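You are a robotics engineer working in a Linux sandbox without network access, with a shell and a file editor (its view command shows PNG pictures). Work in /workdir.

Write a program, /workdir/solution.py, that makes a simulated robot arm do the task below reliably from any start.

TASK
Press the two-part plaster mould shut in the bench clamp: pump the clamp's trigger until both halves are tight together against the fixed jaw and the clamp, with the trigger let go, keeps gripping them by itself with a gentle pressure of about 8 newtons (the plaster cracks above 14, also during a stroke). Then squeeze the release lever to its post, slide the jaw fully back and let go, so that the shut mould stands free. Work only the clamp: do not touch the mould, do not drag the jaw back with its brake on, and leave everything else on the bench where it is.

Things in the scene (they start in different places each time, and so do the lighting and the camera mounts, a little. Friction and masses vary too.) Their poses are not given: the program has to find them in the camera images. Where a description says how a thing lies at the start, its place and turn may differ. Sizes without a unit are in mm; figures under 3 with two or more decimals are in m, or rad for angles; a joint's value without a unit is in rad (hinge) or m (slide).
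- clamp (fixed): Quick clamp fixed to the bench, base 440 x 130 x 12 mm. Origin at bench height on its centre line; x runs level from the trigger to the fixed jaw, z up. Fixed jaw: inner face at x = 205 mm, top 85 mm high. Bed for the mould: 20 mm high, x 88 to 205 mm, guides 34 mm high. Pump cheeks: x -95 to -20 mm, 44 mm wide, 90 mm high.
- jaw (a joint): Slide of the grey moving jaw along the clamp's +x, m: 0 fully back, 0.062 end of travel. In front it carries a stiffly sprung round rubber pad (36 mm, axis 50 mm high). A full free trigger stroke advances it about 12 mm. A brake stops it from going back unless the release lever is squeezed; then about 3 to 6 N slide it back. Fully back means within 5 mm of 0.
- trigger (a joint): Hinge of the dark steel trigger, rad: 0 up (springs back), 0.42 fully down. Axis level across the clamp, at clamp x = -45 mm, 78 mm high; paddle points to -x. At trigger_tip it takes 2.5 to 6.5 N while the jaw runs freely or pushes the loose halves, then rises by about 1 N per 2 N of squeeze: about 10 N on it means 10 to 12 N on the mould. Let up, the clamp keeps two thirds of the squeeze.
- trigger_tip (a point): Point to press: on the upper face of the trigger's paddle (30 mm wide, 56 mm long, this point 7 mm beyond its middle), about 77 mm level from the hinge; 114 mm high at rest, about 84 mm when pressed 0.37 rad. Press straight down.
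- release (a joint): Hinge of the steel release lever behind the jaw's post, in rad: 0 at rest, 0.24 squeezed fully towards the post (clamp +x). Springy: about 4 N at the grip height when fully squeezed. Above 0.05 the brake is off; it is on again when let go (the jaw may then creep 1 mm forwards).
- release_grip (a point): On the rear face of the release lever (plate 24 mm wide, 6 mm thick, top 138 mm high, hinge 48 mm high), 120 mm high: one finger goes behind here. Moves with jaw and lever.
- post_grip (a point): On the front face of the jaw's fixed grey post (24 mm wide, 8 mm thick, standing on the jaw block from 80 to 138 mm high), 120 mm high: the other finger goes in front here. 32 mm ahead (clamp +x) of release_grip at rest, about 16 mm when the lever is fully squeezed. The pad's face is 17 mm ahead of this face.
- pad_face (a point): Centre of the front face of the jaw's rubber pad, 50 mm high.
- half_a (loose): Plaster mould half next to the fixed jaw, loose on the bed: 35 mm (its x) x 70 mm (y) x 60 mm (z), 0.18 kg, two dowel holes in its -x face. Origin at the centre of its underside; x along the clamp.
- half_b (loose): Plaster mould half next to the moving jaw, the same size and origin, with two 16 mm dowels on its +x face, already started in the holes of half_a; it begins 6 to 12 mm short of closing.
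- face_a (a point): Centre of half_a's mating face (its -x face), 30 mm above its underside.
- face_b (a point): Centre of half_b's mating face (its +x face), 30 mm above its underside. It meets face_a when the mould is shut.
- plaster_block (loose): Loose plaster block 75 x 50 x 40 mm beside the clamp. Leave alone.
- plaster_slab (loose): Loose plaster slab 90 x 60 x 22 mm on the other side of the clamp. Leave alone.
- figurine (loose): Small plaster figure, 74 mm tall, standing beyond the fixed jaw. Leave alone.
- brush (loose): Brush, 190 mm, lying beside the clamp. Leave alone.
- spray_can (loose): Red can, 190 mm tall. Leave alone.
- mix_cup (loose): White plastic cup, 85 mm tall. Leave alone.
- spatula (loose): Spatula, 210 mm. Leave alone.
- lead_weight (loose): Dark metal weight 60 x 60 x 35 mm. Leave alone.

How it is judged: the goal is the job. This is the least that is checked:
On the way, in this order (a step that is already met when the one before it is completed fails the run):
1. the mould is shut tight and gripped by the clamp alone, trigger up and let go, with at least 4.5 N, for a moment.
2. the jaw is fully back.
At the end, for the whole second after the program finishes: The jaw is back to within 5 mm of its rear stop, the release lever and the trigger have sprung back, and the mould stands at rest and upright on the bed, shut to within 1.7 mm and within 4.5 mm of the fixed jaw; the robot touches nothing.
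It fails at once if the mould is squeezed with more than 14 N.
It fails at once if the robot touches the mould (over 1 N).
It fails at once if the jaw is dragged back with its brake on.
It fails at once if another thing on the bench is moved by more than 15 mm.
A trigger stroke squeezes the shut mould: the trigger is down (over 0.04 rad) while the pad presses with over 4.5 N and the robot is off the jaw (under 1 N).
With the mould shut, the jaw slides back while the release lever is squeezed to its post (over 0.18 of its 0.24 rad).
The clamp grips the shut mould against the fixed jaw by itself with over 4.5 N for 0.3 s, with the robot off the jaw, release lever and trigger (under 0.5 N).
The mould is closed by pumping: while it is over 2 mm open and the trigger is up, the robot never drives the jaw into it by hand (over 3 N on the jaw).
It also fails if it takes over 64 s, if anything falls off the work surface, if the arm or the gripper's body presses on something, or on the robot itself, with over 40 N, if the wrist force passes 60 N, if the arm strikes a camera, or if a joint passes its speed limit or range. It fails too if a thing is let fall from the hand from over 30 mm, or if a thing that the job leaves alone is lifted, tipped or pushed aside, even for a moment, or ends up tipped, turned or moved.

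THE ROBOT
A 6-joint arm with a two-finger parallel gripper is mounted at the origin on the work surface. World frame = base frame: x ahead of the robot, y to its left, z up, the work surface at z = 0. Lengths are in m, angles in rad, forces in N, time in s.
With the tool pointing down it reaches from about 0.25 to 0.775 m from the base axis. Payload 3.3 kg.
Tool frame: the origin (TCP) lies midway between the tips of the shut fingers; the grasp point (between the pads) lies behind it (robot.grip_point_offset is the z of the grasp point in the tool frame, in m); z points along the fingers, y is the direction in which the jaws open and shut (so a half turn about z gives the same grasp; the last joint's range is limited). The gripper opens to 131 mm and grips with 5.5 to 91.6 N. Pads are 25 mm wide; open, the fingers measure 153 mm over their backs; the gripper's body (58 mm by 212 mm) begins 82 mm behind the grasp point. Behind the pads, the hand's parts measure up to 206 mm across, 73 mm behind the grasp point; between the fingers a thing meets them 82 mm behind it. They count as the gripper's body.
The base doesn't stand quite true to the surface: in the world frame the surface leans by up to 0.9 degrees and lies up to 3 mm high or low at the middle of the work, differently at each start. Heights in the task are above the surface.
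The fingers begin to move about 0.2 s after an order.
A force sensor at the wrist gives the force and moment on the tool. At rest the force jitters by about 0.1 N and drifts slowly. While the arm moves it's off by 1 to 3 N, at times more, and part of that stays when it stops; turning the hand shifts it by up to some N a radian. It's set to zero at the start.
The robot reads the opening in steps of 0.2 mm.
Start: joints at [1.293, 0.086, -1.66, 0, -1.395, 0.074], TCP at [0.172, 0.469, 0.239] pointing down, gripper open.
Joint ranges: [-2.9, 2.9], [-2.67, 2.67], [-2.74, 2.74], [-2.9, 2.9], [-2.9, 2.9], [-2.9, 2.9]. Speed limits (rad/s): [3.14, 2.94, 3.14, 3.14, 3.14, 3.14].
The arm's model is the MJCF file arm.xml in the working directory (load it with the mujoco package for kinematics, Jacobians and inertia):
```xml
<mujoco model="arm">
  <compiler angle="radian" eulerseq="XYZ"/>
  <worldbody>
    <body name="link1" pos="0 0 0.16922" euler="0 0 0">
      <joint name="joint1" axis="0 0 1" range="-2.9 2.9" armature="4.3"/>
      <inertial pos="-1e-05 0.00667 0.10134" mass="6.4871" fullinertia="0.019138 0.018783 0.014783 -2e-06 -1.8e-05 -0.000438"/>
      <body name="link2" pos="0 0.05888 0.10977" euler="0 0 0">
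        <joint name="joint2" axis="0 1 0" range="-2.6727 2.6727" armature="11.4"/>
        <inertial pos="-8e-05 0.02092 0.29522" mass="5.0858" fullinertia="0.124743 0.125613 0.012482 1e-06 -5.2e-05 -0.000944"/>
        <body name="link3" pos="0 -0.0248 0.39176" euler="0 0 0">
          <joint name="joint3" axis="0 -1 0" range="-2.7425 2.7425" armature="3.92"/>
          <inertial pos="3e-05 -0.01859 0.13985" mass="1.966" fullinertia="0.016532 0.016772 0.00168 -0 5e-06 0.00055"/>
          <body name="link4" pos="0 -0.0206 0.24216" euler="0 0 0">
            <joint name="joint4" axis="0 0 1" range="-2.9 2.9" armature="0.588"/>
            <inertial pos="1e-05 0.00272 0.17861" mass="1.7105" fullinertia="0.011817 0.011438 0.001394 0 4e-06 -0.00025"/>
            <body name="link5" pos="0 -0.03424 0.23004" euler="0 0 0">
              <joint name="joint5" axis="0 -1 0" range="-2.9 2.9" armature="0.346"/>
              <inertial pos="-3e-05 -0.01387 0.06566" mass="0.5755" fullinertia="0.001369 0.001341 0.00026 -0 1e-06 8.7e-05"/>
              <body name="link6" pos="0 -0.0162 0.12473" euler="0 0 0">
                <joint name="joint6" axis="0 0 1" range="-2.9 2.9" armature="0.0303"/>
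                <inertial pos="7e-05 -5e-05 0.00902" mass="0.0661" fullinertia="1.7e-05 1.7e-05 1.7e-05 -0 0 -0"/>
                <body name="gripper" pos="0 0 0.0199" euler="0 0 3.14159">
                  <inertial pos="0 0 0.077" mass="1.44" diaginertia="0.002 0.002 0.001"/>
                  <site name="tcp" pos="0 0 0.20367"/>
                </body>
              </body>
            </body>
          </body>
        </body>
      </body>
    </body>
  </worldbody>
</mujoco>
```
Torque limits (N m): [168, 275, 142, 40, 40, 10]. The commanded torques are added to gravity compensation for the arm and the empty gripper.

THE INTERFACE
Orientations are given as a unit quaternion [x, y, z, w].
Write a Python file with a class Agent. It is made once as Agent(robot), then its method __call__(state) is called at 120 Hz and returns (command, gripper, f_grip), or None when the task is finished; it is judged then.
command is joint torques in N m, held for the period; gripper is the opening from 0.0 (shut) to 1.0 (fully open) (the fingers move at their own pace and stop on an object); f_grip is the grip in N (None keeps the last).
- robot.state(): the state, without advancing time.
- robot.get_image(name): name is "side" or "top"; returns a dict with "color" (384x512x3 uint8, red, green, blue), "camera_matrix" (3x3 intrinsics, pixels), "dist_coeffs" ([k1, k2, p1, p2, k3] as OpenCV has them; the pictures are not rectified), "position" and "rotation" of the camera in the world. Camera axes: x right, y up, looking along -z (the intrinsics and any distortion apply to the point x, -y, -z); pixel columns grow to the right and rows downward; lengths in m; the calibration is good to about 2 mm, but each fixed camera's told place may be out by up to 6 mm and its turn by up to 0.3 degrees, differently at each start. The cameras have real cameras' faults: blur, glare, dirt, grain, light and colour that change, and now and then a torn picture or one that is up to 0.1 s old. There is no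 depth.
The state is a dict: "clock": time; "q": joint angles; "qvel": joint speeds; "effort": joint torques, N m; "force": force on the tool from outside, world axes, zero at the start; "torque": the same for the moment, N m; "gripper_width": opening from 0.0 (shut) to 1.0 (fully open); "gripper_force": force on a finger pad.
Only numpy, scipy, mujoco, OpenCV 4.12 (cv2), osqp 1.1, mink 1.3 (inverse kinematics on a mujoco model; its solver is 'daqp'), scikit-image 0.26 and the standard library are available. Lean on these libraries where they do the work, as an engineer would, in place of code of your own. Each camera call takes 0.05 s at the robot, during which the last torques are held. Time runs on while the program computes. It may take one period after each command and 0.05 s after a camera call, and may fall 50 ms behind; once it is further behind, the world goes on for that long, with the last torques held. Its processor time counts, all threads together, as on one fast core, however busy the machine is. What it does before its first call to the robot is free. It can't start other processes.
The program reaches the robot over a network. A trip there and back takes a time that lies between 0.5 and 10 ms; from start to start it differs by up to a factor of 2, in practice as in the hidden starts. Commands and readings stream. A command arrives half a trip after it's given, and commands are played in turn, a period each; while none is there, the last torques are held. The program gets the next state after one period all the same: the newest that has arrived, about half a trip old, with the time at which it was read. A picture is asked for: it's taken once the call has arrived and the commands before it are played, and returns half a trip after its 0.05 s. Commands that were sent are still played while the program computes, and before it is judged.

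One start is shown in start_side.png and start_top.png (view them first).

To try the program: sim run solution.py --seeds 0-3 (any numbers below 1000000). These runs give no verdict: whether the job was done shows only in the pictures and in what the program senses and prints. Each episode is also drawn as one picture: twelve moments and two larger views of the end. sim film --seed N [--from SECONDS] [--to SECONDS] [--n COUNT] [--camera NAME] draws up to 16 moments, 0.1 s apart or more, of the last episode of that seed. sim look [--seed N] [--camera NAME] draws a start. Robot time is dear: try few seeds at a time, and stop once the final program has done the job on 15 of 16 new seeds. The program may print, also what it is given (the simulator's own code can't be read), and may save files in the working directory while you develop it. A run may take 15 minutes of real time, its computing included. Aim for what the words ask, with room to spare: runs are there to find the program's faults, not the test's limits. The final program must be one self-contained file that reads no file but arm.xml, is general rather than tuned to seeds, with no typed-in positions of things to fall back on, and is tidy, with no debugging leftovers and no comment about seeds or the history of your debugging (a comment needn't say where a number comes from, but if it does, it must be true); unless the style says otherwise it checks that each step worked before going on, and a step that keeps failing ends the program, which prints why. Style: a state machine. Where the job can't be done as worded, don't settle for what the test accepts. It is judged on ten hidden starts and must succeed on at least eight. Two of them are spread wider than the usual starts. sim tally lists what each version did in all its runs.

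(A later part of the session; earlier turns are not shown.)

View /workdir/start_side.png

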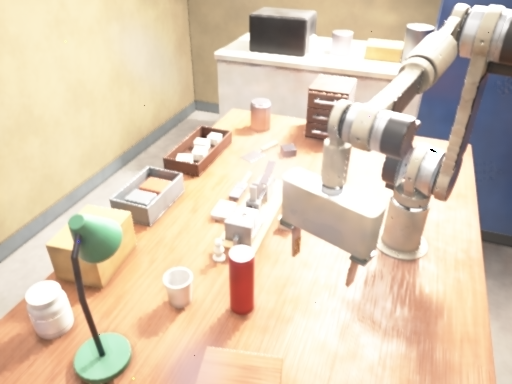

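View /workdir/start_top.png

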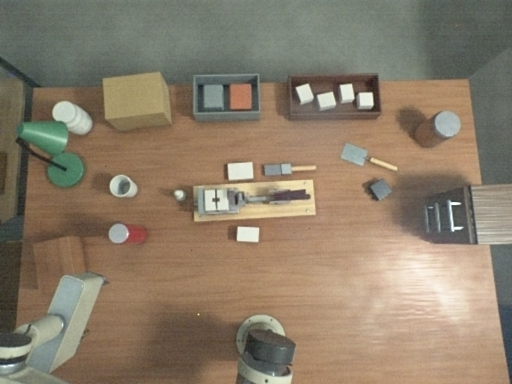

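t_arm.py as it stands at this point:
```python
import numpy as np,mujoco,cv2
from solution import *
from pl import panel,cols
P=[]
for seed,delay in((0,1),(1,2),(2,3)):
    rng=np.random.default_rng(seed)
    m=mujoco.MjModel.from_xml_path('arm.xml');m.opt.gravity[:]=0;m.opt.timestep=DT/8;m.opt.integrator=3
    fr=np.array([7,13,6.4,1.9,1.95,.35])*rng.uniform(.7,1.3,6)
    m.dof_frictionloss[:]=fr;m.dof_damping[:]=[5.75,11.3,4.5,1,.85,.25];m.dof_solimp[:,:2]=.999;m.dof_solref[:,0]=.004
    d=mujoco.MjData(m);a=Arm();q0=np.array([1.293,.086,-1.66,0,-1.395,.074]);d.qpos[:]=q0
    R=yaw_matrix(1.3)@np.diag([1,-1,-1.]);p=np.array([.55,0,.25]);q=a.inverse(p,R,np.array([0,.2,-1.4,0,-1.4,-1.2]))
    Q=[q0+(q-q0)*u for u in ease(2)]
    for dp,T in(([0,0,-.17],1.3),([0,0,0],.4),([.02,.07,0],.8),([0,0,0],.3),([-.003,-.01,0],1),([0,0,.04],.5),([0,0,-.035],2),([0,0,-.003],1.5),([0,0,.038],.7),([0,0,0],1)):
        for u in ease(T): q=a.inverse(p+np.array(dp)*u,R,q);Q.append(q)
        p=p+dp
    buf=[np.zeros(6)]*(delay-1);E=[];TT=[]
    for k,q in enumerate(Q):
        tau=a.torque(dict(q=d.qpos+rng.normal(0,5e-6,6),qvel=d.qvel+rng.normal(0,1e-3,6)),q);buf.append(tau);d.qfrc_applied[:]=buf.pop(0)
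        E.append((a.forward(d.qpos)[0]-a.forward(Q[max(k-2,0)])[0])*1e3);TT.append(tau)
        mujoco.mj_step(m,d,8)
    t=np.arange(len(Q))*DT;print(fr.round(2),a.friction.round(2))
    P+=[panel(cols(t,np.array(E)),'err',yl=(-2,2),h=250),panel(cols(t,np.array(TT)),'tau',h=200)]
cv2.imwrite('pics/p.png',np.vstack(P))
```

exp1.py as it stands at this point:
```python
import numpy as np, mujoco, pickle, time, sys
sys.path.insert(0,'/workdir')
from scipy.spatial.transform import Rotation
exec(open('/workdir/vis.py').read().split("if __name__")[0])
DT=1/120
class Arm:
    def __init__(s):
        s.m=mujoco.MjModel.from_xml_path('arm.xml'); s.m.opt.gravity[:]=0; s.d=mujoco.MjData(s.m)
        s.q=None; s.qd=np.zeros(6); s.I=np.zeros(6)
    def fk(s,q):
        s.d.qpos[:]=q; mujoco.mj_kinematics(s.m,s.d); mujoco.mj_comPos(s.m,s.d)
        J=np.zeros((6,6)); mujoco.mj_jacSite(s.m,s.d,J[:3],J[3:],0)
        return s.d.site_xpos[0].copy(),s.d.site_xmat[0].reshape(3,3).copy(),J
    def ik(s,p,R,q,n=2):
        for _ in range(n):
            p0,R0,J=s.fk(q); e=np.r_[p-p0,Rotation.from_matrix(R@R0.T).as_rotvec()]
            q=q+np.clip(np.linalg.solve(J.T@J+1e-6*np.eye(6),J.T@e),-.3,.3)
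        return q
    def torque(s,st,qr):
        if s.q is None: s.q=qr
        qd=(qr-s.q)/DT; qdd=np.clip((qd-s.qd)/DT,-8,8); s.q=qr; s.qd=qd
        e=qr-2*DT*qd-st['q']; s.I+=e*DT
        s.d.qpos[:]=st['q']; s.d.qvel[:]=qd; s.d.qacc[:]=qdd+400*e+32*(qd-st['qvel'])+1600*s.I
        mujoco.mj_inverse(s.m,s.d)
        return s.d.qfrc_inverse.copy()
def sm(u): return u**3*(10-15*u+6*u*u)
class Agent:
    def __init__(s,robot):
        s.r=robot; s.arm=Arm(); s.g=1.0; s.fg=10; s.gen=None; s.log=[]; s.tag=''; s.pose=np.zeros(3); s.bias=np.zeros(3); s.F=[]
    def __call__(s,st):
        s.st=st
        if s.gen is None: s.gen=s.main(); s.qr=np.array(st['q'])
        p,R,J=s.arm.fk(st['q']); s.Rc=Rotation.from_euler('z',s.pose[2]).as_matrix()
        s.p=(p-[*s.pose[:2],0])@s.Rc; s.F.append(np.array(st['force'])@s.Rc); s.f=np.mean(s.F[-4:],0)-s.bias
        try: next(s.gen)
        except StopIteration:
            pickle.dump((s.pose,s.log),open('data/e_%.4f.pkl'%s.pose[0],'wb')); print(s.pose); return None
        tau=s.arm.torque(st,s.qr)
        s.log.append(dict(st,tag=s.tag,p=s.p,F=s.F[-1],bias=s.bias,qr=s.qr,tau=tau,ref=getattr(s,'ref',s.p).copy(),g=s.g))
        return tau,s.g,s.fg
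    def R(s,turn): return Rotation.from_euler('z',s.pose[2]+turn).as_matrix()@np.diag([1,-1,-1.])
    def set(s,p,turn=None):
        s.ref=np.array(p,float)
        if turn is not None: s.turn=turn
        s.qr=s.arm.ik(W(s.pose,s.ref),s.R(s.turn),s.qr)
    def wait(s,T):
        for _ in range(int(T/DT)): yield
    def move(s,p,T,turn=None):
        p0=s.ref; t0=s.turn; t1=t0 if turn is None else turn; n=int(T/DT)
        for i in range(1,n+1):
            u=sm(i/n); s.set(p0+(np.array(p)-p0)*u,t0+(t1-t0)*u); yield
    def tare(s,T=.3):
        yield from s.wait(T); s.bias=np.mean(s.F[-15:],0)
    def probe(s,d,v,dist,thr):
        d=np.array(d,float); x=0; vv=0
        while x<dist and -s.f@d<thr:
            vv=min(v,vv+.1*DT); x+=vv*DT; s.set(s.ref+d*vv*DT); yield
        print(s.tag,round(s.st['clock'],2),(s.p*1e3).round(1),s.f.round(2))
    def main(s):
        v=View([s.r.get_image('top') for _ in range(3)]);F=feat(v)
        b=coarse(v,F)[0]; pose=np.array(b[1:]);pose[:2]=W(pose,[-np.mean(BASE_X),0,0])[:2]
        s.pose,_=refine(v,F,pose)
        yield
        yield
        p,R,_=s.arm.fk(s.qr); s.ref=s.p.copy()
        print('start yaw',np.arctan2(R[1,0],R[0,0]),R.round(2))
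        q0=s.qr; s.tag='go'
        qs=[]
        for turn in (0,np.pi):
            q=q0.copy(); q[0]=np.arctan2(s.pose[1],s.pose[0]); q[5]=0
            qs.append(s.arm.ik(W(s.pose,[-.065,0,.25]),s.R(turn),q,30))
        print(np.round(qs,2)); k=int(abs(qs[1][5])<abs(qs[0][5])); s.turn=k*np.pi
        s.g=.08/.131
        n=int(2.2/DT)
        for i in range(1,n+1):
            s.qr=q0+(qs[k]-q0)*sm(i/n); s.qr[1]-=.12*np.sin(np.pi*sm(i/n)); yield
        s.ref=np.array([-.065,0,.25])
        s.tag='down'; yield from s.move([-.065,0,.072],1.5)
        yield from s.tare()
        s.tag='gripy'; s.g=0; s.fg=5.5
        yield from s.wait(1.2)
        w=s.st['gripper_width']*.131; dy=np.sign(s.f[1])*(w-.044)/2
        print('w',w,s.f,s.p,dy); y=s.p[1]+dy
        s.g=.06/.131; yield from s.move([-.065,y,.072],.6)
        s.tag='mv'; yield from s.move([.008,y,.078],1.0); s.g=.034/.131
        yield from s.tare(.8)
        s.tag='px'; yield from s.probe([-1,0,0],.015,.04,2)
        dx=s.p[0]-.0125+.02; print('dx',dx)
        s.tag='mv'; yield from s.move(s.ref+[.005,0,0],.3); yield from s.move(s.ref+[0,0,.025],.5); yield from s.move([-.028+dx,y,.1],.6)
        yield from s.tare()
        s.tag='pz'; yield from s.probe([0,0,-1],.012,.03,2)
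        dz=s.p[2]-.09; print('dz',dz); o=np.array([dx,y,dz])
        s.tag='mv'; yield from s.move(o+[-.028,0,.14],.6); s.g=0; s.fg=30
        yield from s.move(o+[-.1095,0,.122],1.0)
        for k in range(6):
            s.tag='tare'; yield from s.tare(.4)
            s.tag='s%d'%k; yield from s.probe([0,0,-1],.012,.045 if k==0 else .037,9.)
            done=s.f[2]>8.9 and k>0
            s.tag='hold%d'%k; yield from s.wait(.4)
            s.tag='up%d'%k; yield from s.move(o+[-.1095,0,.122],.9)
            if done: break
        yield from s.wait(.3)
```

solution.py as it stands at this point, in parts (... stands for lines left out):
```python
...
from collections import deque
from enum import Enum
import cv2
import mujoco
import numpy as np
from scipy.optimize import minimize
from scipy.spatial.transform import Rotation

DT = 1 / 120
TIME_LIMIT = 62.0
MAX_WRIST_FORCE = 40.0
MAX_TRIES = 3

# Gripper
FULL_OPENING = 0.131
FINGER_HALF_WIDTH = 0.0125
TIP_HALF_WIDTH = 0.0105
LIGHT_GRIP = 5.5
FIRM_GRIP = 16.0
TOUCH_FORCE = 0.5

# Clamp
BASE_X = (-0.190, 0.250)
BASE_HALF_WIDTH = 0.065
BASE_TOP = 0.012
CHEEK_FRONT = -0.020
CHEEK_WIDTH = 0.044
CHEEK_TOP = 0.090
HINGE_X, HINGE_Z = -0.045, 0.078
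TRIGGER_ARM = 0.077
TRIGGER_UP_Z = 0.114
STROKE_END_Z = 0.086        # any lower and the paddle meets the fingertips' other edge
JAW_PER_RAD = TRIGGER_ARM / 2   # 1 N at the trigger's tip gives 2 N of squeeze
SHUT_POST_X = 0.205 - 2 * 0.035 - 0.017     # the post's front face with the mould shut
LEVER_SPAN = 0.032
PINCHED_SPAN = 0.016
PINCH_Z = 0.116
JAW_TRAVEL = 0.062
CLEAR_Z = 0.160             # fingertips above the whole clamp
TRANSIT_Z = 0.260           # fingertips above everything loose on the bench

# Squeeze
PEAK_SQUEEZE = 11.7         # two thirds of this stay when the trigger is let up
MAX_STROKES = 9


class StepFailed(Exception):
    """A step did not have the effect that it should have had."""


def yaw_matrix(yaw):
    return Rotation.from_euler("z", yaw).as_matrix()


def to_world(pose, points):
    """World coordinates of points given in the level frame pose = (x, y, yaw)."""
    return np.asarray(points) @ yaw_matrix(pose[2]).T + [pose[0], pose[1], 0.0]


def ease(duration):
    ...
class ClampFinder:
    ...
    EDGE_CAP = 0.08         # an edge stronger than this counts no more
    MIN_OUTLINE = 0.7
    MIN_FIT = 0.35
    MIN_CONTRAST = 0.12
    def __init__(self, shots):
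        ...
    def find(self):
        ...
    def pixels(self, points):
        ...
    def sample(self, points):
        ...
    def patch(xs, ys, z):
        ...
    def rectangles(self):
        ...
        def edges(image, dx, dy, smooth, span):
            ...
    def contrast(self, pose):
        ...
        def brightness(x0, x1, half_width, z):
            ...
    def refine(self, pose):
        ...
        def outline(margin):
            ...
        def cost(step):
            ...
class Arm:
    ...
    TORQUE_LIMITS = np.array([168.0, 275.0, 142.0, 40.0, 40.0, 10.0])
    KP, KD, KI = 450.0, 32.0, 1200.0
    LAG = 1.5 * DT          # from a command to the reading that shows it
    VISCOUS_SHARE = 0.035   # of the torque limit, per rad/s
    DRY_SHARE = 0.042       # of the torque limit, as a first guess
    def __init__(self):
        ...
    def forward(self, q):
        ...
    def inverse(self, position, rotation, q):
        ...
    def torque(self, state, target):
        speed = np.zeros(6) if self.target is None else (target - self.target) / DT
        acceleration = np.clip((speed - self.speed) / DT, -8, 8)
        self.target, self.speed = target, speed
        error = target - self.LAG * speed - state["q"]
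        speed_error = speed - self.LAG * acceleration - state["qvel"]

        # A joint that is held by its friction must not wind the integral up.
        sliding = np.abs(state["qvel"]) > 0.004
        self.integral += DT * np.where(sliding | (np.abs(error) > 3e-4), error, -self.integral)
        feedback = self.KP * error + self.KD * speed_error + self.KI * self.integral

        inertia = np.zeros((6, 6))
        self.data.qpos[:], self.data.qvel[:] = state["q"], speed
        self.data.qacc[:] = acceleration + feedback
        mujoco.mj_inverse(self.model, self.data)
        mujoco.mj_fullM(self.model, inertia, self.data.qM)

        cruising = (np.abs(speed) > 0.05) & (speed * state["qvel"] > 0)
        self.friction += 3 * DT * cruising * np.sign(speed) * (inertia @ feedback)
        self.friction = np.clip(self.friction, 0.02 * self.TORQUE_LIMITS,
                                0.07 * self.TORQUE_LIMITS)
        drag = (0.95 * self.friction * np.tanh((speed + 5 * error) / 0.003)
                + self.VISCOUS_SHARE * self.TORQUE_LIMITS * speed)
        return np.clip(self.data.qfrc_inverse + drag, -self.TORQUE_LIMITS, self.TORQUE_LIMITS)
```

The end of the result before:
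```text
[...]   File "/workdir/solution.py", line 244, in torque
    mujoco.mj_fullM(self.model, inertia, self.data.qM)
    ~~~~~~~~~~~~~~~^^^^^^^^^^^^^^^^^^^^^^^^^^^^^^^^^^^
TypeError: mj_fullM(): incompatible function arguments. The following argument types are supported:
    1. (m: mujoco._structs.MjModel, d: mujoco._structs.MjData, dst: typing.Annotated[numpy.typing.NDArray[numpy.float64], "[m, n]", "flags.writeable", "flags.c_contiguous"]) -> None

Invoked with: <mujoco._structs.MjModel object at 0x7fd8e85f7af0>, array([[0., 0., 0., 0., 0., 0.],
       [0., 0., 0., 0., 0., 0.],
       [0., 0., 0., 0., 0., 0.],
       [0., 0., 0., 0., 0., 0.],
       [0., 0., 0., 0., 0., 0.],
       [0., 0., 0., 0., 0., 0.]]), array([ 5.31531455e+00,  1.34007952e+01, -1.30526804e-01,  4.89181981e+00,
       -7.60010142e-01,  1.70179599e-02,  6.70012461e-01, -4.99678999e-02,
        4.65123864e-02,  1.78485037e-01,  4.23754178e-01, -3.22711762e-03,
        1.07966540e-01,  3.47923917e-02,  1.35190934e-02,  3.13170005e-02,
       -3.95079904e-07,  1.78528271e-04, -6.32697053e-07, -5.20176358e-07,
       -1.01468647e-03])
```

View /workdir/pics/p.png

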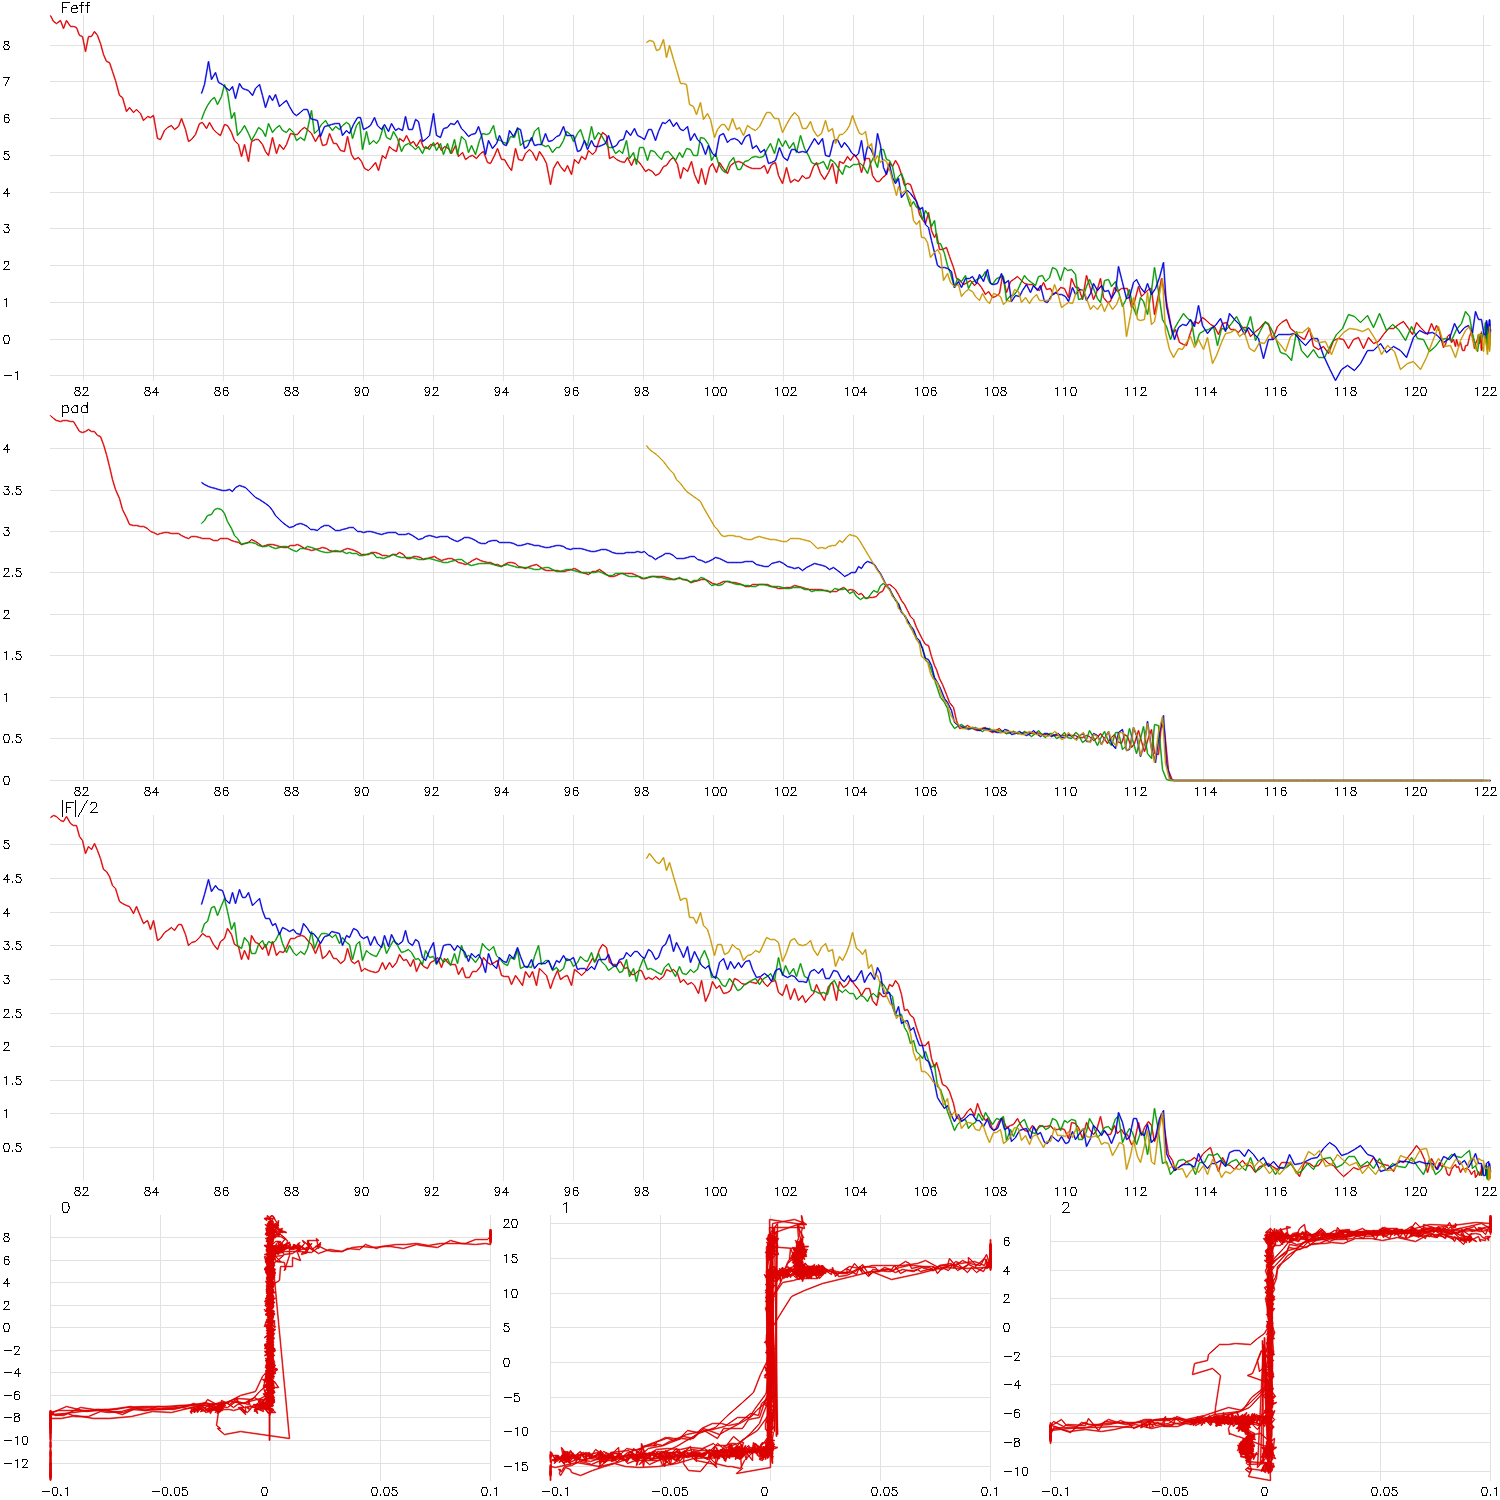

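```bash
cd /workdir; python - <<'E'
s=open('solution.py').read()
s=s.replace("        inertia = np.zeros((6, 6))\n","").replace("        mujoco.mj_fullM(self.model, inertia, self.data.qM)\n","        correction = np.zeros(6)\n        mujoco.mj_mulM(self.model, self.data, correction, feedback)\n").replace("(inertia @ feedback)","correction")
open('solution.py','w').write(s)
E
python t_arm.py
```

View /workdir/pics/p.png

```text
[ 7.58 11.2   4.64  1.35  2.32  0.44] [ 7.94 12.05  4.87  1.68  2.37  0.44]
[ 7.05 16.51  5.03  2.41  1.73  0.33] [ 7.25 17.25  5.11  1.68  1.74  0.33]
[ 6.   11.43  7.61  1.43  2.07  0.4 ] [ 6.08 11.36  7.61  1.68  2.09  0.39]
```

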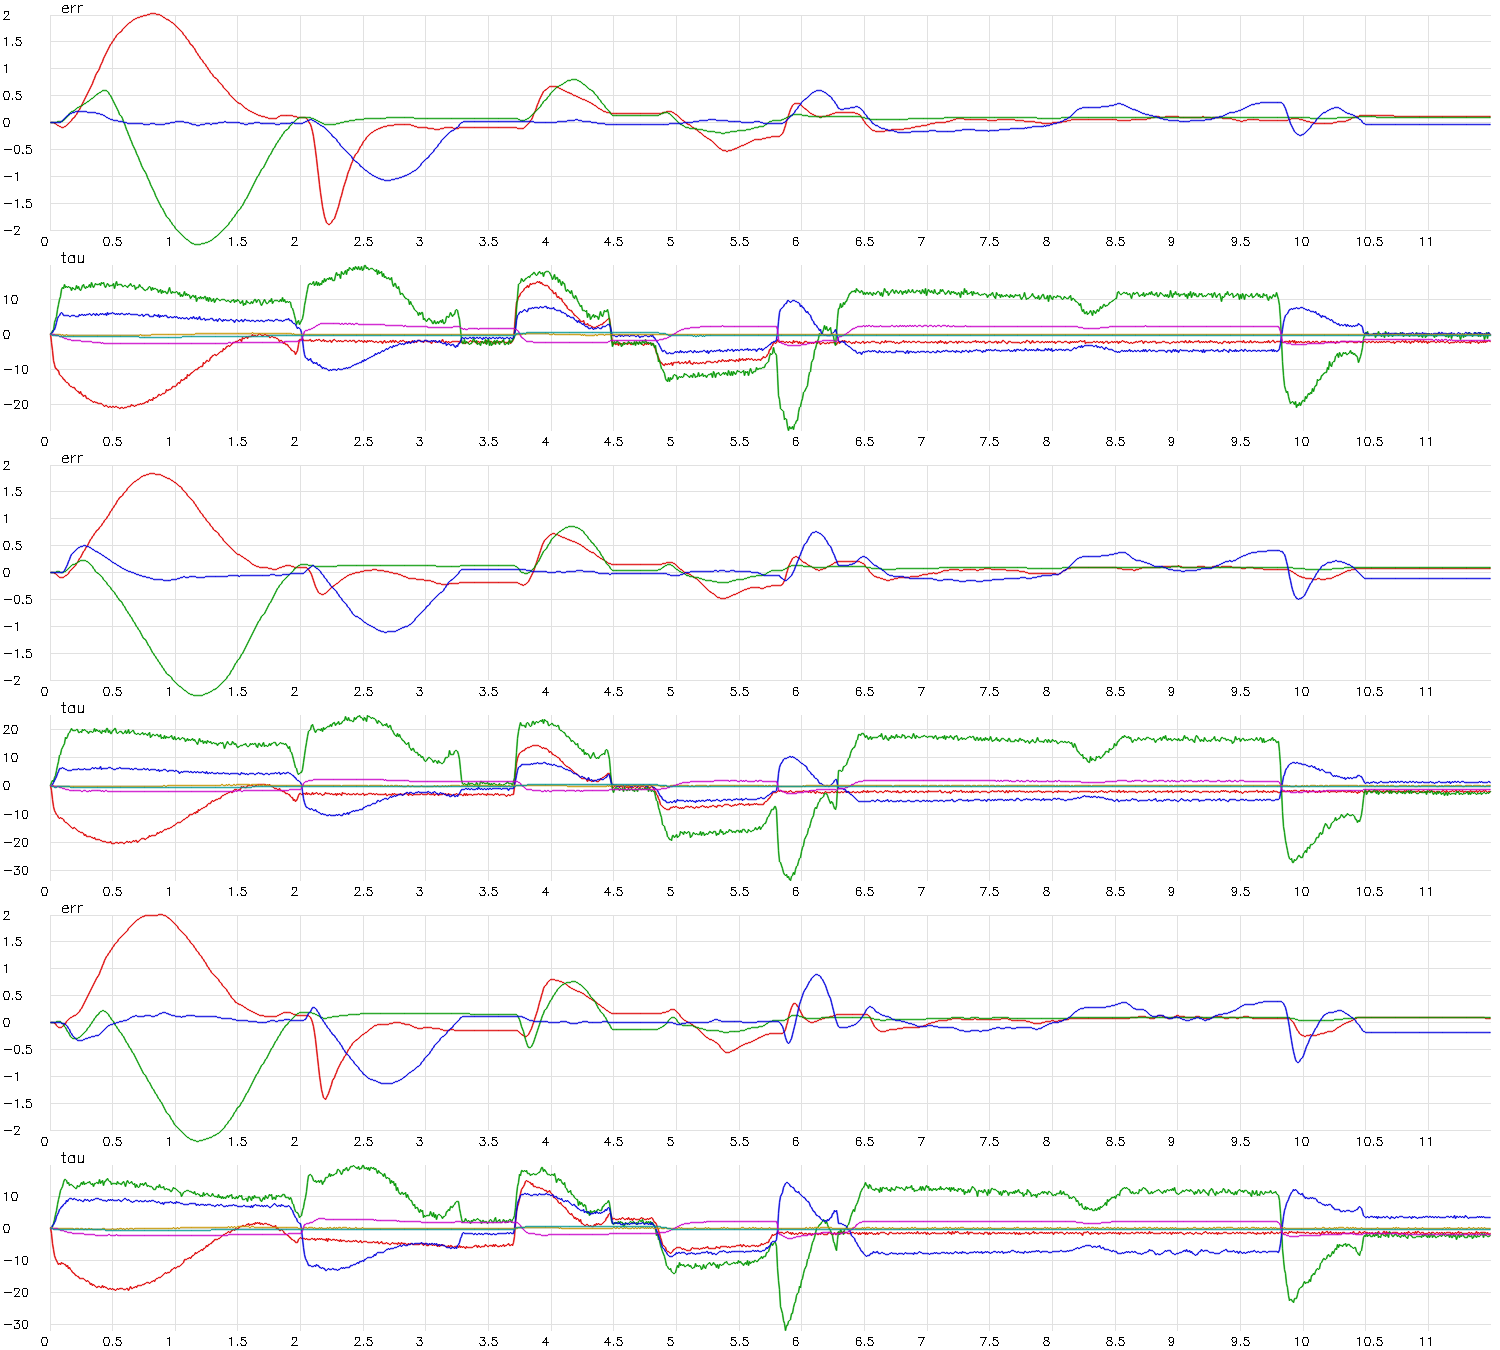

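```bash
cd /workdir; cat >> solution.py <<'E'


class SqueezeGauge:
    """Tells the squeeze on the mould from the moment that the fingers put on the trigger.

    The moment of a free stroke (return spring and jaw friction) is learnt and taken off.
    """

    SPRING = 0.30           # N m per rad
    ENGAGED = 0.14          # rad; the drive's backlash is taken up before this
    LOWEST_FREE = 0.13      # N m with the spring's rise taken off: the safe guess until learnt

    def __init__(self, rest_z):
        self.hinge_z = rest_z - (TRIGGER_UP_Z - HINGE_Z)
        self.free = None
        self.samples = []

    def read(self, z, normal_force):
        """The squeeze with the fingertips at height z pressing the paddle with this force."""
        rise = z - self.hinge_z
        angle = np.arctan2(TRIGGER_UP_Z - HINGE_Z, TRIGGER_ARM) - np.arctan2(rise, TRIGGER_ARM)
        moment = normal_force * np.hypot(TRIGGER_ARM, rise) - self.SPRING * angle
        if angle > self.ENGAGED:
            self.samples.append(moment)
        return (moment - (self.LOWEST_FREE if self.free is None else self.free)) / JAW_PER_RAD

    def end_stroke(self):
        """Learns the free moment from the lightest part of the first stroke."""
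        if self.free is None and self.samples:
            self.free = np.percentile(self.samples, 20)
        self.samples = []


class Step(Enum):
    """The states; each is carried out by the Agent's method of that name."""

    LOOK = "look"
    APPROACH = "approach"
    FEEL_SIDES = "feel_sides"
    FEEL_FRONT = "feel_front"
    FEEL_TRIGGER = "feel_trigger"
    PUMP = "pump"
    CHECK_SHUT = "check_shut"
    PINCH = "pinch"
    SLIDE_BACK = "slide_back"
    CHECK_BACK = "check_back"
    WITHDRAW = "withdraw"
    DONE = "done"


# Where to go on after a step has failed and the hand is clear again.
RETRY_FROM = {
    Step.LOOK: Step.LOOK,
    Step.APPROACH: Step.LOOK,
    Step.FEEL_SIDES: Step.FEEL_SIDES,
    Step.FEEL_FRONT: Step.FEEL_SIDES,
    Step.FEEL_TRIGGER: Step.FEEL_SIDES,
    Step.PUMP: Step.FEEL_TRIGGER,
    Step.CHECK_SHUT: Step.FEEL_TRIGGER,
    Step.PINCH: Step.PINCH,
    Step.SLIDE_BACK: Step.PINCH,
    Step.CHECK_BACK: Step.PINCH,
    Step.WITHDRAW: Step.WITHDRAW,
}


class Agent:
    """The state machine. A state is a generator that yields once per control period,
    returns the next state, and raises StepFailed if its check fails."""

    def __init__(self, robot):
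        self.robot = robot
        self.arm = Arm()
        self.step = Step.LOOK
        self.machine = self.run()
        self.state = None
        self.forces = deque(maxlen=24)
        self.force_zero = np.zeros(3)

        self.joints = None          # commanded joint angles
        self.goal = None            # commanded TCP position, once the hand is over the clamp
        self.turn = 0.0             # commanded yaw of the hand from the clamp's
        self.opening = FULL_OPENING
        self.grip = LIGHT_GRIP

        self.pose = np.zeros(3)     # the clamp's (x, y, yaw) in the world
        self.across = self.along = 0.0      # turns with the jaws across and along the clamp
        self.gauge = None
        self.trigger_z = None       # height of first contact with the trigger
        self.strokes = 0
        self.lever_x = SHUT_LEVER_X     # the release lever's rear face at rest

    def __call__(self, state):
        self.state = state
        self.forces.append(state["force"])
        if self.joints is None:
            self.joints = np.array(state["q"])
        if state["clock"] > TIME_LIMIT:
            print(f"Gave up in {self.step.name}: out of time.")
            return None
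        if np.linalg.norm(self.force) > MAX_WRIST_FORCE:
            print(f"Gave up in {self.step.name}: the wrist force is too high.")
            return None
        if next(self.machine, Step.DONE) is Step.DONE:
            return None
        return self.arm.torque(state, self.joints), self.opening / FULL_OPENING, self.grip

    def run(self):
        failures = dict.fromkeys(Step, 0)
        while self.step is not Step.DONE:
            try:
                self.step = yield from getattr(self, self.step.value)()
            except StepFailed as reason:
                failures[self.step] += 1
                print(f"{self.step.name} failed: {reason}.")
                yield from self.get_clear()
                if failures[self.step] == MAX_TRIES:
                    print(f"Gave up: {self.step.name} failed {MAX_TRIES} times.")
                    return
                self.step = RETRY_FROM[self.step]

    # Senses

    @property
    def position(self):
        world = self.arm.forward(self.state["q"])[0]
        return (world - [self.pose[0], self.pose[1], 0]) @ yaw_matrix(self.pose[2])

    @property
    def force(self):
        """The wrist force along the clamp's axes, lightly smoothed."""
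        recent = np.mean(list(self.forces)[-4:], axis=0)
        return (recent - self.force_zero) @ yaw_matrix(self.pose[2])

    @property
    def contact(self):
        """The normal force on both fingers together; the gripper reports their mean."""
        return 2 * self.state["gripper_force"]

    @property
    def width(self):
        return self.state["gripper_width"] * FULL_OPENING

    # Motions

    def solve(self, position, turn, guess):
        down = yaw_matrix(self.pose[2] + turn) @ np.diag([1, -1, -1])
        return self.arm.inverse(to_world(self.pose, position), down, guess)

    def command(self, position):
        self.joints = self.solve(position, self.turn, self.joints)
        self.goal = np.array(position, float)

    def wait(self, duration):
        for _ in range(round(duration / DT)):
            yield

    def zero_force(self):
        yield from self.wait(0.25)
        self.force_zero = np.mean(self.forces, axis=0)

    def move(self, x=None, y=None, z=None, turn=None, duration=None, guarded=True):
        """A straight move; coordinates not given stay. If guarded, contact is a failure."""
        start, first_turn = self.goal, self.turn
        shift = np.array([0 if new is None else new - old for new, old in zip((x, y, z), start)])
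        twist = 0 if turn is None else turn - first_turn
        if duration is None:
            duration = max(0.15 + 2.4 * np.sqrt(np.linalg.norm(shift)), 0.8 * abs(twist))
        for progress in ease(duration):
            if guarded and (self.contact > 3 or np.linalg.norm(self.force) > 15):
                raise StepFailed("the hand met something on its way")
            self.turn = first_turn + progress * twist
            self.command(start + progress * shift)
            yield

    def advance(self, direction, reach, pace):
        """Goes along a direction at the speed pace() gives; True once that is 0, False
        if the reach is used up first."""
        speed = 0.0
        while reach > 0:
            wanted = pace()
            if wanted == 0:
                return True
            speed = min(wanted, speed + 0.15 * DT, np.sqrt(2 * 0.15 * reach) + 0.001)
            reach -= speed * DT
            self.command(self.goal + np.multiply(direction, speed * DT))
            yield
        return False

    def touch(self, direction, reach, speed, what):
        """Goes along a direction until a finger touches; returns the TCP's position then."""
        if self.contact > TOUCH_FORCE:
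            raise StepFailed(f"the fingers were not free before feeling for {what}")
        touched = yield from self.advance(
            direction, reach, lambda: 0 if self.contact > TOUCH_FORCE else speed)
        if not touched:
            raise StepFailed(f"{what} was not felt where it should be")
        return self.position

    def set_opening(self, opening):
        self.opening = opening
        for _ in range(round(1.5 / DT)):
            if abs(self.width - opening) < 0.001:
                return
            yield
        raise StepFailed("the fingers did not reach their opening")

    def close_gently(self, narrowest, speed):
        """Closes the fingers slowly until they are stopped."""
        stalled = 0.0
        while stalled < 0.15 and self.width > narrowest + 0.001:
            self.opening = max(self.opening - speed * DT, narrowest)
            stalled = stalled + DT if self.state["gripper_force"] > 0.8 * self.grip else 0.0
            yield

    def shift_frame(self, dx, dy):
        """Corrects the clamp's origin without moving the hand."""
        self.pose[:2] = to_world(self.pose, [dx, dy, 0])[:2]
        self.goal = self.goal - [dx, dy, 0]

    def get_clear(self):
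        """Lets go of whatever is held and lifts the hand above the clamp."""
        if self.goal is not None:
            if self.opening > 0:
                self.opening = LEVER_OPENING
                yield from self.wait(0.5)
            yield from self.move(z=max(CLEAR_Z, self.goal[2]), guarded=False)
        self.grip = LIGHT_GRIP
        yield from self.wait(0.3)

    def feel_lever(self):
        """Measures where the release lever stands by touching it lightly from behind."""
        yield from self.set_opening(LEVER_OPENING)
        yield from self.move(x=self.lever_x - 0.006 + LEVER_OPENING / 2, y=0, turn=self.along)
        yield from self.move(z=PINCH_Z + self.trigger_z - TRIGGER_UP_Z)
        tcp = yield from self.touch([1, 0, 0], 0.016, 0.010, "the release lever")
        self.lever_x = tcp[0] - self.width / 2
        yield from self.move(x=self.goal[0] - 0.003, guarded=False)

    # States

    def look(self):
        self.pose = ClampFinder([self.robot.get_image("top") for _ in range(3)]).find()
        yield from self.wait(0.05)
        return Step.APPROACH

    def approach(self):
        """Swings high over the bench to above the pump cheeks."""
        above = np.array([CHEEK_GRIP_X, 0, TRANSIT_Z])
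        start = self.joints
        guess = np.r_[np.arctan2(self.pose[1], self.pose[0]), start[1:5], 0]
        ends = {turn: self.solve(above, turn, guess) for turn in (0, np.pi)}
        self.across = min(ends, key=lambda turn: abs(ends[turn][5]))
        end = ends[self.across]
        self.along = self.across + np.copysign(np.pi / 2, end[5])
        self.opening = CHEEK_OPENING
        lift = np.array([0, -0.08, 0, 0, 0, 0])
        for progress in ease(max(2.0, 1.2 * np.abs(end - start).max())):
            self.joints = start + progress * (end - start) + np.sin(np.pi * progress) * lift
            yield
        self.goal, self.turn = above, self.across
        if np.linalg.norm(self.position - above) > 0.01:
            raise StepFailed("the hand did not arrive above the clamp")
        return Step.FEEL_SIDES

    def feel_sides(self):
        """Closes on the pump cheeks: the finger that meets them first tells the centre line."""
        yield from self.set_opening(CHEEK_OPENING)
        yield from self.move(x=CHEEK_GRIP_X, y=0, turn=self.across)
        yield from self.move(z=CHEEK_TOP - 0.016)
        yield from self.zero_force()
        yield from self.close_gently(CHEEK_WIDTH - 0.010, 0.06)
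        slack = (self.width - CHEEK_WIDTH) / 2
        if slack < -0.002:
            raise StepFailed("the pump cheeks are not between the fingers")
        self.shift_frame(0, self.position[1] + np.copysign(slack, self.force[1]))
        self.opening = CHEEK_OPENING
        yield from self.move(y=0, duration=0.4, guarded=False)
        return Step.FEEL_FRONT

    def feel_front(self):
        """Touches the cheeks' front edges, one finger on each, to fix the clamp's x."""
        yield from self.move(x=CHEEK_FRONT + FINGER_HALF_WIDTH + 0.017)
        yield from self.set_opening(CHEEK_WIDTH - 0.010)
        tcp = yield from self.touch([-1, 0, 0], 0.034, 0.014, "the cheeks' front")
        self.shift_frame(tcp[0] - FINGER_HALF_WIDTH - CHEEK_FRONT, 0)
        yield from self.move(x=self.goal[0] + 0.004, guarded=False)
        return Step.FEEL_TRIGGER

    def feel_trigger(self):
        """Brings the shut fingers' outer edge down on the trigger's tip."""
        yield from self.move(z=max(self.goal[2], TRIGGER_UP_Z + 0.020))
        self.opening, self.grip = 0.0, FIRM_GRIP
        yield from self.move(x=HINGE_X - TRIGGER_ARM + TIP_HALF_WIDTH, y=0, turn=self.across)
        yield from self.set_opening(0.0)
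        yield from self.move(z=TRIGGER_UP_Z + 0.010)
        tcp = yield from self.touch([0, 0, -1], 0.020, 0.014, "the trigger")
        self.trigger_z = tcp[2]
        self.gauge = self.gauge or SqueezeGauge(self.trigger_z)
        return Step.PUMP

    def pump(self):
        """One stroke, ever slower as the squeeze nears its peak; then the trigger is let up."""
        squeeze = 0.0

        def pace():
            nonlocal squeeze
            squeeze = self.gauge.read(self.position[2], self.contact)
            if squeeze >= PEAK_SQUEEZE or self.force[2] > MAX_TRIGGER_FORCE:
                return 0
            return np.clip(0.0016 * (PEAK_SQUEEZE - squeeze), 0.0012, 0.018)

        self.strokes += 1
        bottom = self.trigger_z - STROKE_DEPTH
        stopped = yield from self.advance([0, 0, -1], self.goal[2] - bottom, pace)
        self.gauge.end_stroke()
        yield from self.move(z=self.trigger_z + 0.003, duration=0.7, guarded=False)
        if squeeze > PEAK_SQUEEZE - 0.5:
            print(f"Stroke {self.strokes} squeezed the mould with about {squeeze:.1f} N.")
            return Step.CHECK_SHUT
        if stopped:
            raise StepFailed("the trigger is too heavy for the squeeze that it gives")
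        if self.strokes >= MAX_STROKES:
            raise StepFailed(f"the mould is not tight after {self.strokes} strokes")
        return Step.PUMP

    def check_shut(self):
        """Leaves the clamp to grip by itself, and checks that its jaw is at the shut mould."""
        self.opening, self.grip = LEVER_OPENING, LIGHT_GRIP
        self.lever_x = SHUT_LEVER_X
        yield from self.move(z=CLEAR_Z)
        yield from self.feel_lever()
        short = SHUT_LEVER_X - self.lever_x
        if short > 0.002:
            raise StepFailed(f"the jaw stands {short * 1000:.1f} mm short of a shut mould")
        return Step.PINCH

    def pinch(self):
        """Squeezes the lever to its post, with the hand placed so that the lever is most of
        the way there before the front finger meets the post."""
        if self.goal[2] > CLEAR_Z - 0.005:
            yield from self.feel_lever()
        yield from self.move(x=self.lever_x + LEVER_SPAN - PINCHED_SPAN / 2 - 0.001)
        yield from self.zero_force()
        self.opening = LEVER_SPAN + PINCHED_SPAN + 0.004
        yield from self.close_gently(PINCHED_SPAN - 0.010, 0.035)
        if not PINCHED_SPAN - 0.003 < self.width < PINCHED_SPAN + 0.006:
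            raise StepFailed(f"the fingers stopped {self.width * 1000:.1f} mm apart")
        self.grip = FIRM_GRIP
        yield from self.wait(0.4)
        if self.width > BRAKE_OFF_SPAN:
            raise StepFailed("the release lever is not at its post")
        return Step.SLIDE_BACK

    def slide_back(self):
        """Slides the jaw to its rear stop with the brake held off, and lets go."""
        end = BACK_LEVER_X + LEVER_SPAN - PINCHED_SPAN / 2

        def pace():
            if self.width > BRAKE_OFF_SPAN or self.force[0] > STOP_FORCE:
                return 0
            return np.clip(3 * (self.goal[0] - end), 0.006, 0.025)

        yield from self.advance([-1, 0, 0], self.goal[0] - end + 0.008, pace)
        self.lever_x = self.position[0] + PINCHED_SPAN / 2 - LEVER_SPAN
        if self.width > BRAKE_OFF_SPAN:
            raise StepFailed("the release lever slipped")
        yield from self.set_opening(LEVER_OPENING)
        self.grip = LIGHT_GRIP
        return Step.CHECK_BACK

    def check_back(self):
        """Checks that the lever has sprung back, with the jaw at its rear stop."""
        yield from self.feel_lever()
        jaw = self.lever_x - BACK_LEVER_X
        if jaw > 0.0035:
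            raise StepFailed(f"the jaw stands {jaw * 1000:.1f} mm from its rear stop")
        return Step.WITHDRAW

    def withdraw(self):
        yield from self.move(z=TRANSIT_Z)
        yield from self.wait(0.3)
        if self.contact > TOUCH_FORCE:
            raise StepFailed("the fingers still touch something")
        print("Done: the mould is shut and the jaw is back.")
        return Step.DONE
E
python - <<'E'
s=open('solution.py').read()
a=s.index("# Gripper\n");b=s.index("class StepFailed")
s=s[:a]+'''# Gripper
FULL_OPENING = 0.131
CHEEK_OPENING = 0.080
LEVER_OPENING = 0.064
FINGER_HALF_WIDTH = 0.0125
TIP_HALF_WIDTH = 0.010      # the fingers are narrower at their very tips
LIGHT_GRIP = 5.5
FIRM_GRIP = 16.0
TOUCH_FORCE = 0.4
CLEAR_Z = 0.160             # fingertips above the whole clamp
TRANSIT_Z = 0.260           # fingertips above the loose things on the bench

# Clamp
BASE_X = (-0.190, 0.250)
BASE_HALF_WIDTH = 0.065
BASE_TOP = 0.012
CHEEK_FRONT = -0.020
CHEEK_GRIP_X = -0.065
CHEEK_WIDTH = 0.044
CHEEK_TOP = 0.090
HINGE_X, HINGE_Z = -0.045, 0.078
TRIGGER_ARM = 0.077
TRIGGER_UP_Z = 0.114
JAW_PER_RAD = TRIGGER_ARM / 2       # 1 N at the trigger's tip gives 2 N of squeeze
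LEVER_SPAN = 0.032          # from the lever's rear face to the post's front face, at rest
PINCHED_SPAN = 0.016
BRAKE_OFF_SPAN = 0.0195
PINCH_Z = 0.116
SHUT_LEVER_X = 0.205 - 2 * 0.035 - 0.017 - LEVER_SPAN   # fixed jaw, less mould, pad and span
BACK_LEVER_X = 0.041        # with the jaw at its rear stop

# Pumping and sliding
STROKE_DEPTH = 0.028        # any deeper and the paddle meets the fingertips' other edge
MAX_STROKES = 9
PEAK_SQUEEZE = 11.7         # two thirds of this stay when the trigger is let up
MAX_TRIGGER_FORCE = 13.5
STOP_FORCE = 12.0


'''+s[b:]
open('solution.py','w').write(s)
E
cat > dev_tail.py <<'E'

import pickle as _pk
_A=Agent
class Agent(_A):
    def __init__(s,r): super().__init__(r); s.log=[]; s.last=None; s.tag=''
    def __call__(s,st):
        o=super().__call__(st)
        if s.step!=s.last:
            s.last=s.step; print('%.1f'%st['clock'],s.step.name,s.pose.round(4),'lever %.2f'%(s.lever_x*1e3),'w %.1f'%(s.width*1e3),s.trigger_z,s.gauge and s.gauge.free)
        p=s.position
        s.log.append(dict(st,step=s.step.name,tag=s.tag,n=s.strokes,p=p,F=(st['force']-s.force_zero)@yaw_matrix(s.pose[2]),ref=p if s.goal is None else s.goal,g=s.opening,tz=s.trigger_z or 0,free=(s.gauge and s.gauge.free) or 0,tau=np.zeros(6) if o is None else o[0]))
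        if o is None: _pk.dump((s.pose,s.log),open('data/e_%.4f.pkl'%s.pose[0],'wb')); print(s.arm.friction.round(2))
        return o
E
cat > cal_tail.py <<'E'

_B=Agent
class Agent(_B):
    def post(s,x):
        s.tag='post'
        yield from s.move(z=.15); yield from s.move(x=x+.0125); yield from s.move(z=.116)
        p=yield from s.touch([-1,0,0],.03,.005,'post'); print('post',(p[0]-.0125)*1e3)
        yield from s.move(x=s.goal[0]+.002,guarded=False)
        yield from s.move(z=.15); yield from s.move(x=HINGE_X-TRIGGER_ARM+TIP_HALF_WIDTH); yield from s.move(z=s.trigger_z+.003)
        return p[0]-.0125
    def pump(s):
        if s.strokes==0:
            yield from s.move(z=s.trigger_z+.003,guarded=False)
            x=yield from s.post(.090)
            s.tag='c1'; yield from s.advance([0,0,-1],.003+.014,lambda:.010); yield from s.wait(.2); print('depth',s.trigger_z-s.position[2])
            s.tag='up'; yield from s.move(z=s.trigger_z+.003,duration=.7,guarded=False)
            x=yield from s.post(x+.007)
            s.tag='c2'; yield from s.advance([0,0,-1],.003+.028,lambda:.002 if .016<s.trigger_z-s.goal[2]<.019 else .018); yield from s.wait(.2); print('depth',s.trigger_z-s.position[2])
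            s.tag='up'; yield from s.move(z=s.trigger_z+.003,duration=.7,guarded=False)
            x=yield from s.post(x+.014); s.tag=''
            s.gauge.free=None
        return (yield from super().pump())
E
cat solution.py dev_tail.py > dev.py; cat dev.py cal_tail.py > cal.py; sim run dev.py --seeds 3; sim run cal.py --seeds 4
```

```text
seed 3: ran (36.64 s, 0.46 s of it while the program computed)
  peaks (forces smoothed over 0.04 s; joint_speed as a share of its limit): {'wrist_N': 16.01, 'joint_speed': 0.54}
  printed:
    0.0 LOOK [ 0.5582 -0.1001  1.6364] lever 86.00 w 131.1 None None
    0.5 APPROACH [ 0.5582 -0.1001  1.6364] lever 86.00 w 131.1 None None
    2.5 FEEL_SIDES [ 0.5582 -0.1001  1.6364] lever 86.00 w 80.1 None None
    5.5 FEEL_FRONT [ 0.5568 -0.1002  1.6364] lever 86.00 w 76.3 None None
    8.1 FEEL_TRIGGER [ 0.5565 -0.096   1.6364] lever 86.00 w 34.0 None None
    11.0 PUMP [ 0.5565 -0.096   1.6364] lever 86.00 w 0.4 0.11226501962362168 None
    Stroke 4 squeezed the mould with about 11.7 N.
    22.9 CHECK_SHUT [ 0.5565 -0.096   1.6364] lever 86.00 w 0.4 0.11226501962362168 0.330687146567336
    26.4 PINCH [ 0.5565 -0.096   1.6364] lever 86.02 w 64.1 0.11226501962362168 0.330687146567336
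    28.8 SLIDE_BACK [ 0.5565 -0.096   1.6364] lever 86.02 w 14.2 0.11226501962362168 0.330687146567336
    32.5 CHECK_BACK [ 0.5565 -0.096   1.6364] lever 36.54 w 63.1 0.11226501962362168 0.330687146567336
    33.9 WITHDRAW [ 0.5565 -0.096   1.6364] lever 35.92 w 64.1 0.11226501962362168 0.330687146567336
    Done: the mould is shut and the jaw is back.
    35.2 DONE [ 0.5565 -0.096   1.6364] lever 35.92 w 64.1 0.11226501962362168 0.330687146567336
    [ 7.39 13.63  6.51  1.68  1.85  0.28]
seed 3 drawn, picture: /workdir/pics/film_10_3.png
1 run
seed 4: ran (59.03 s, 0.57 s of it while the program computed)
  peaks (forces smoothed over 0.04 s; joint_speed as a share of its limit): {'wrist_N': 14.36, 'joint_speed': 0.92}
  printed:
    0.0 LOOK [ 0.4962 -0.0393  1.2327] lever 86.00 w 131.1 None None
    0.5 APPROACH [ 0.4962 -0.0393  1.2327] lever 86.00 w 131.1 None None
    2.5 FEEL_SIDES [ 0.4962 -0.0393  1.2327] lever 86.00 w 80.1 None None
    5.4 FEEL_FRONT [ 0.5006 -0.0409  1.2327] lever 86.00 w 76.9 None None
    8.0 FEEL_TRIGGER [ 0.5015 -0.0382  1.2327] lever 86.00 w 34.0 None None
    10.6 PUMP [ 0.5015 -0.0382  1.2327] lever 86.00 w 0.4 0.11855724315049193 None
    post 79.00873098189246
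    depth 0.01391192743577882
    post 82.34590762877657
    depth 0.028042065862959542
    post 93.49803298715045
    Stroke 3 squeezed the mould with about 11.7 N.
    45.4 CHECK_SHUT [ 0.5015 -0.0382  1.2327] lever 86.00 w 0.4 0.11855724315049193 0.3321811092710176
    48.9 PINCH [ 0.5015 -0.0382  1.2327] lever 86.48 w 64.1 0.11855724315049193 0.3321811092710176
    51.2 SLIDE_BACK [ 0.5015 -0.0382  1.2327] lever 86.48 w 13.8 0.11855724315049193 0.3321811092710176
    54.9 CHECK_BACK [ 0.5015 -0.0382  1.2327] lever 37.07 w 63.1 0.11855724315049193 0.3321811092710176
    56.1 WITHDRAW [ 0.5015 -0.0382  1.2327] lever 36.25 w 64.1 0.11855724315049193 0.3321811092710176
    Done: the mould is shut and the jaw is back.
    57.5 DONE [ 0.5015 -0.0382  1.2327] lever 36.25 w 64.1 0.11855724315049193 0.3321811092710176
    [ 7.39 13.57  6.52  1.68  1.85  0.26]
seed 4 drawn, picture: /workdir/pics/film_11_4.png
1 run
```

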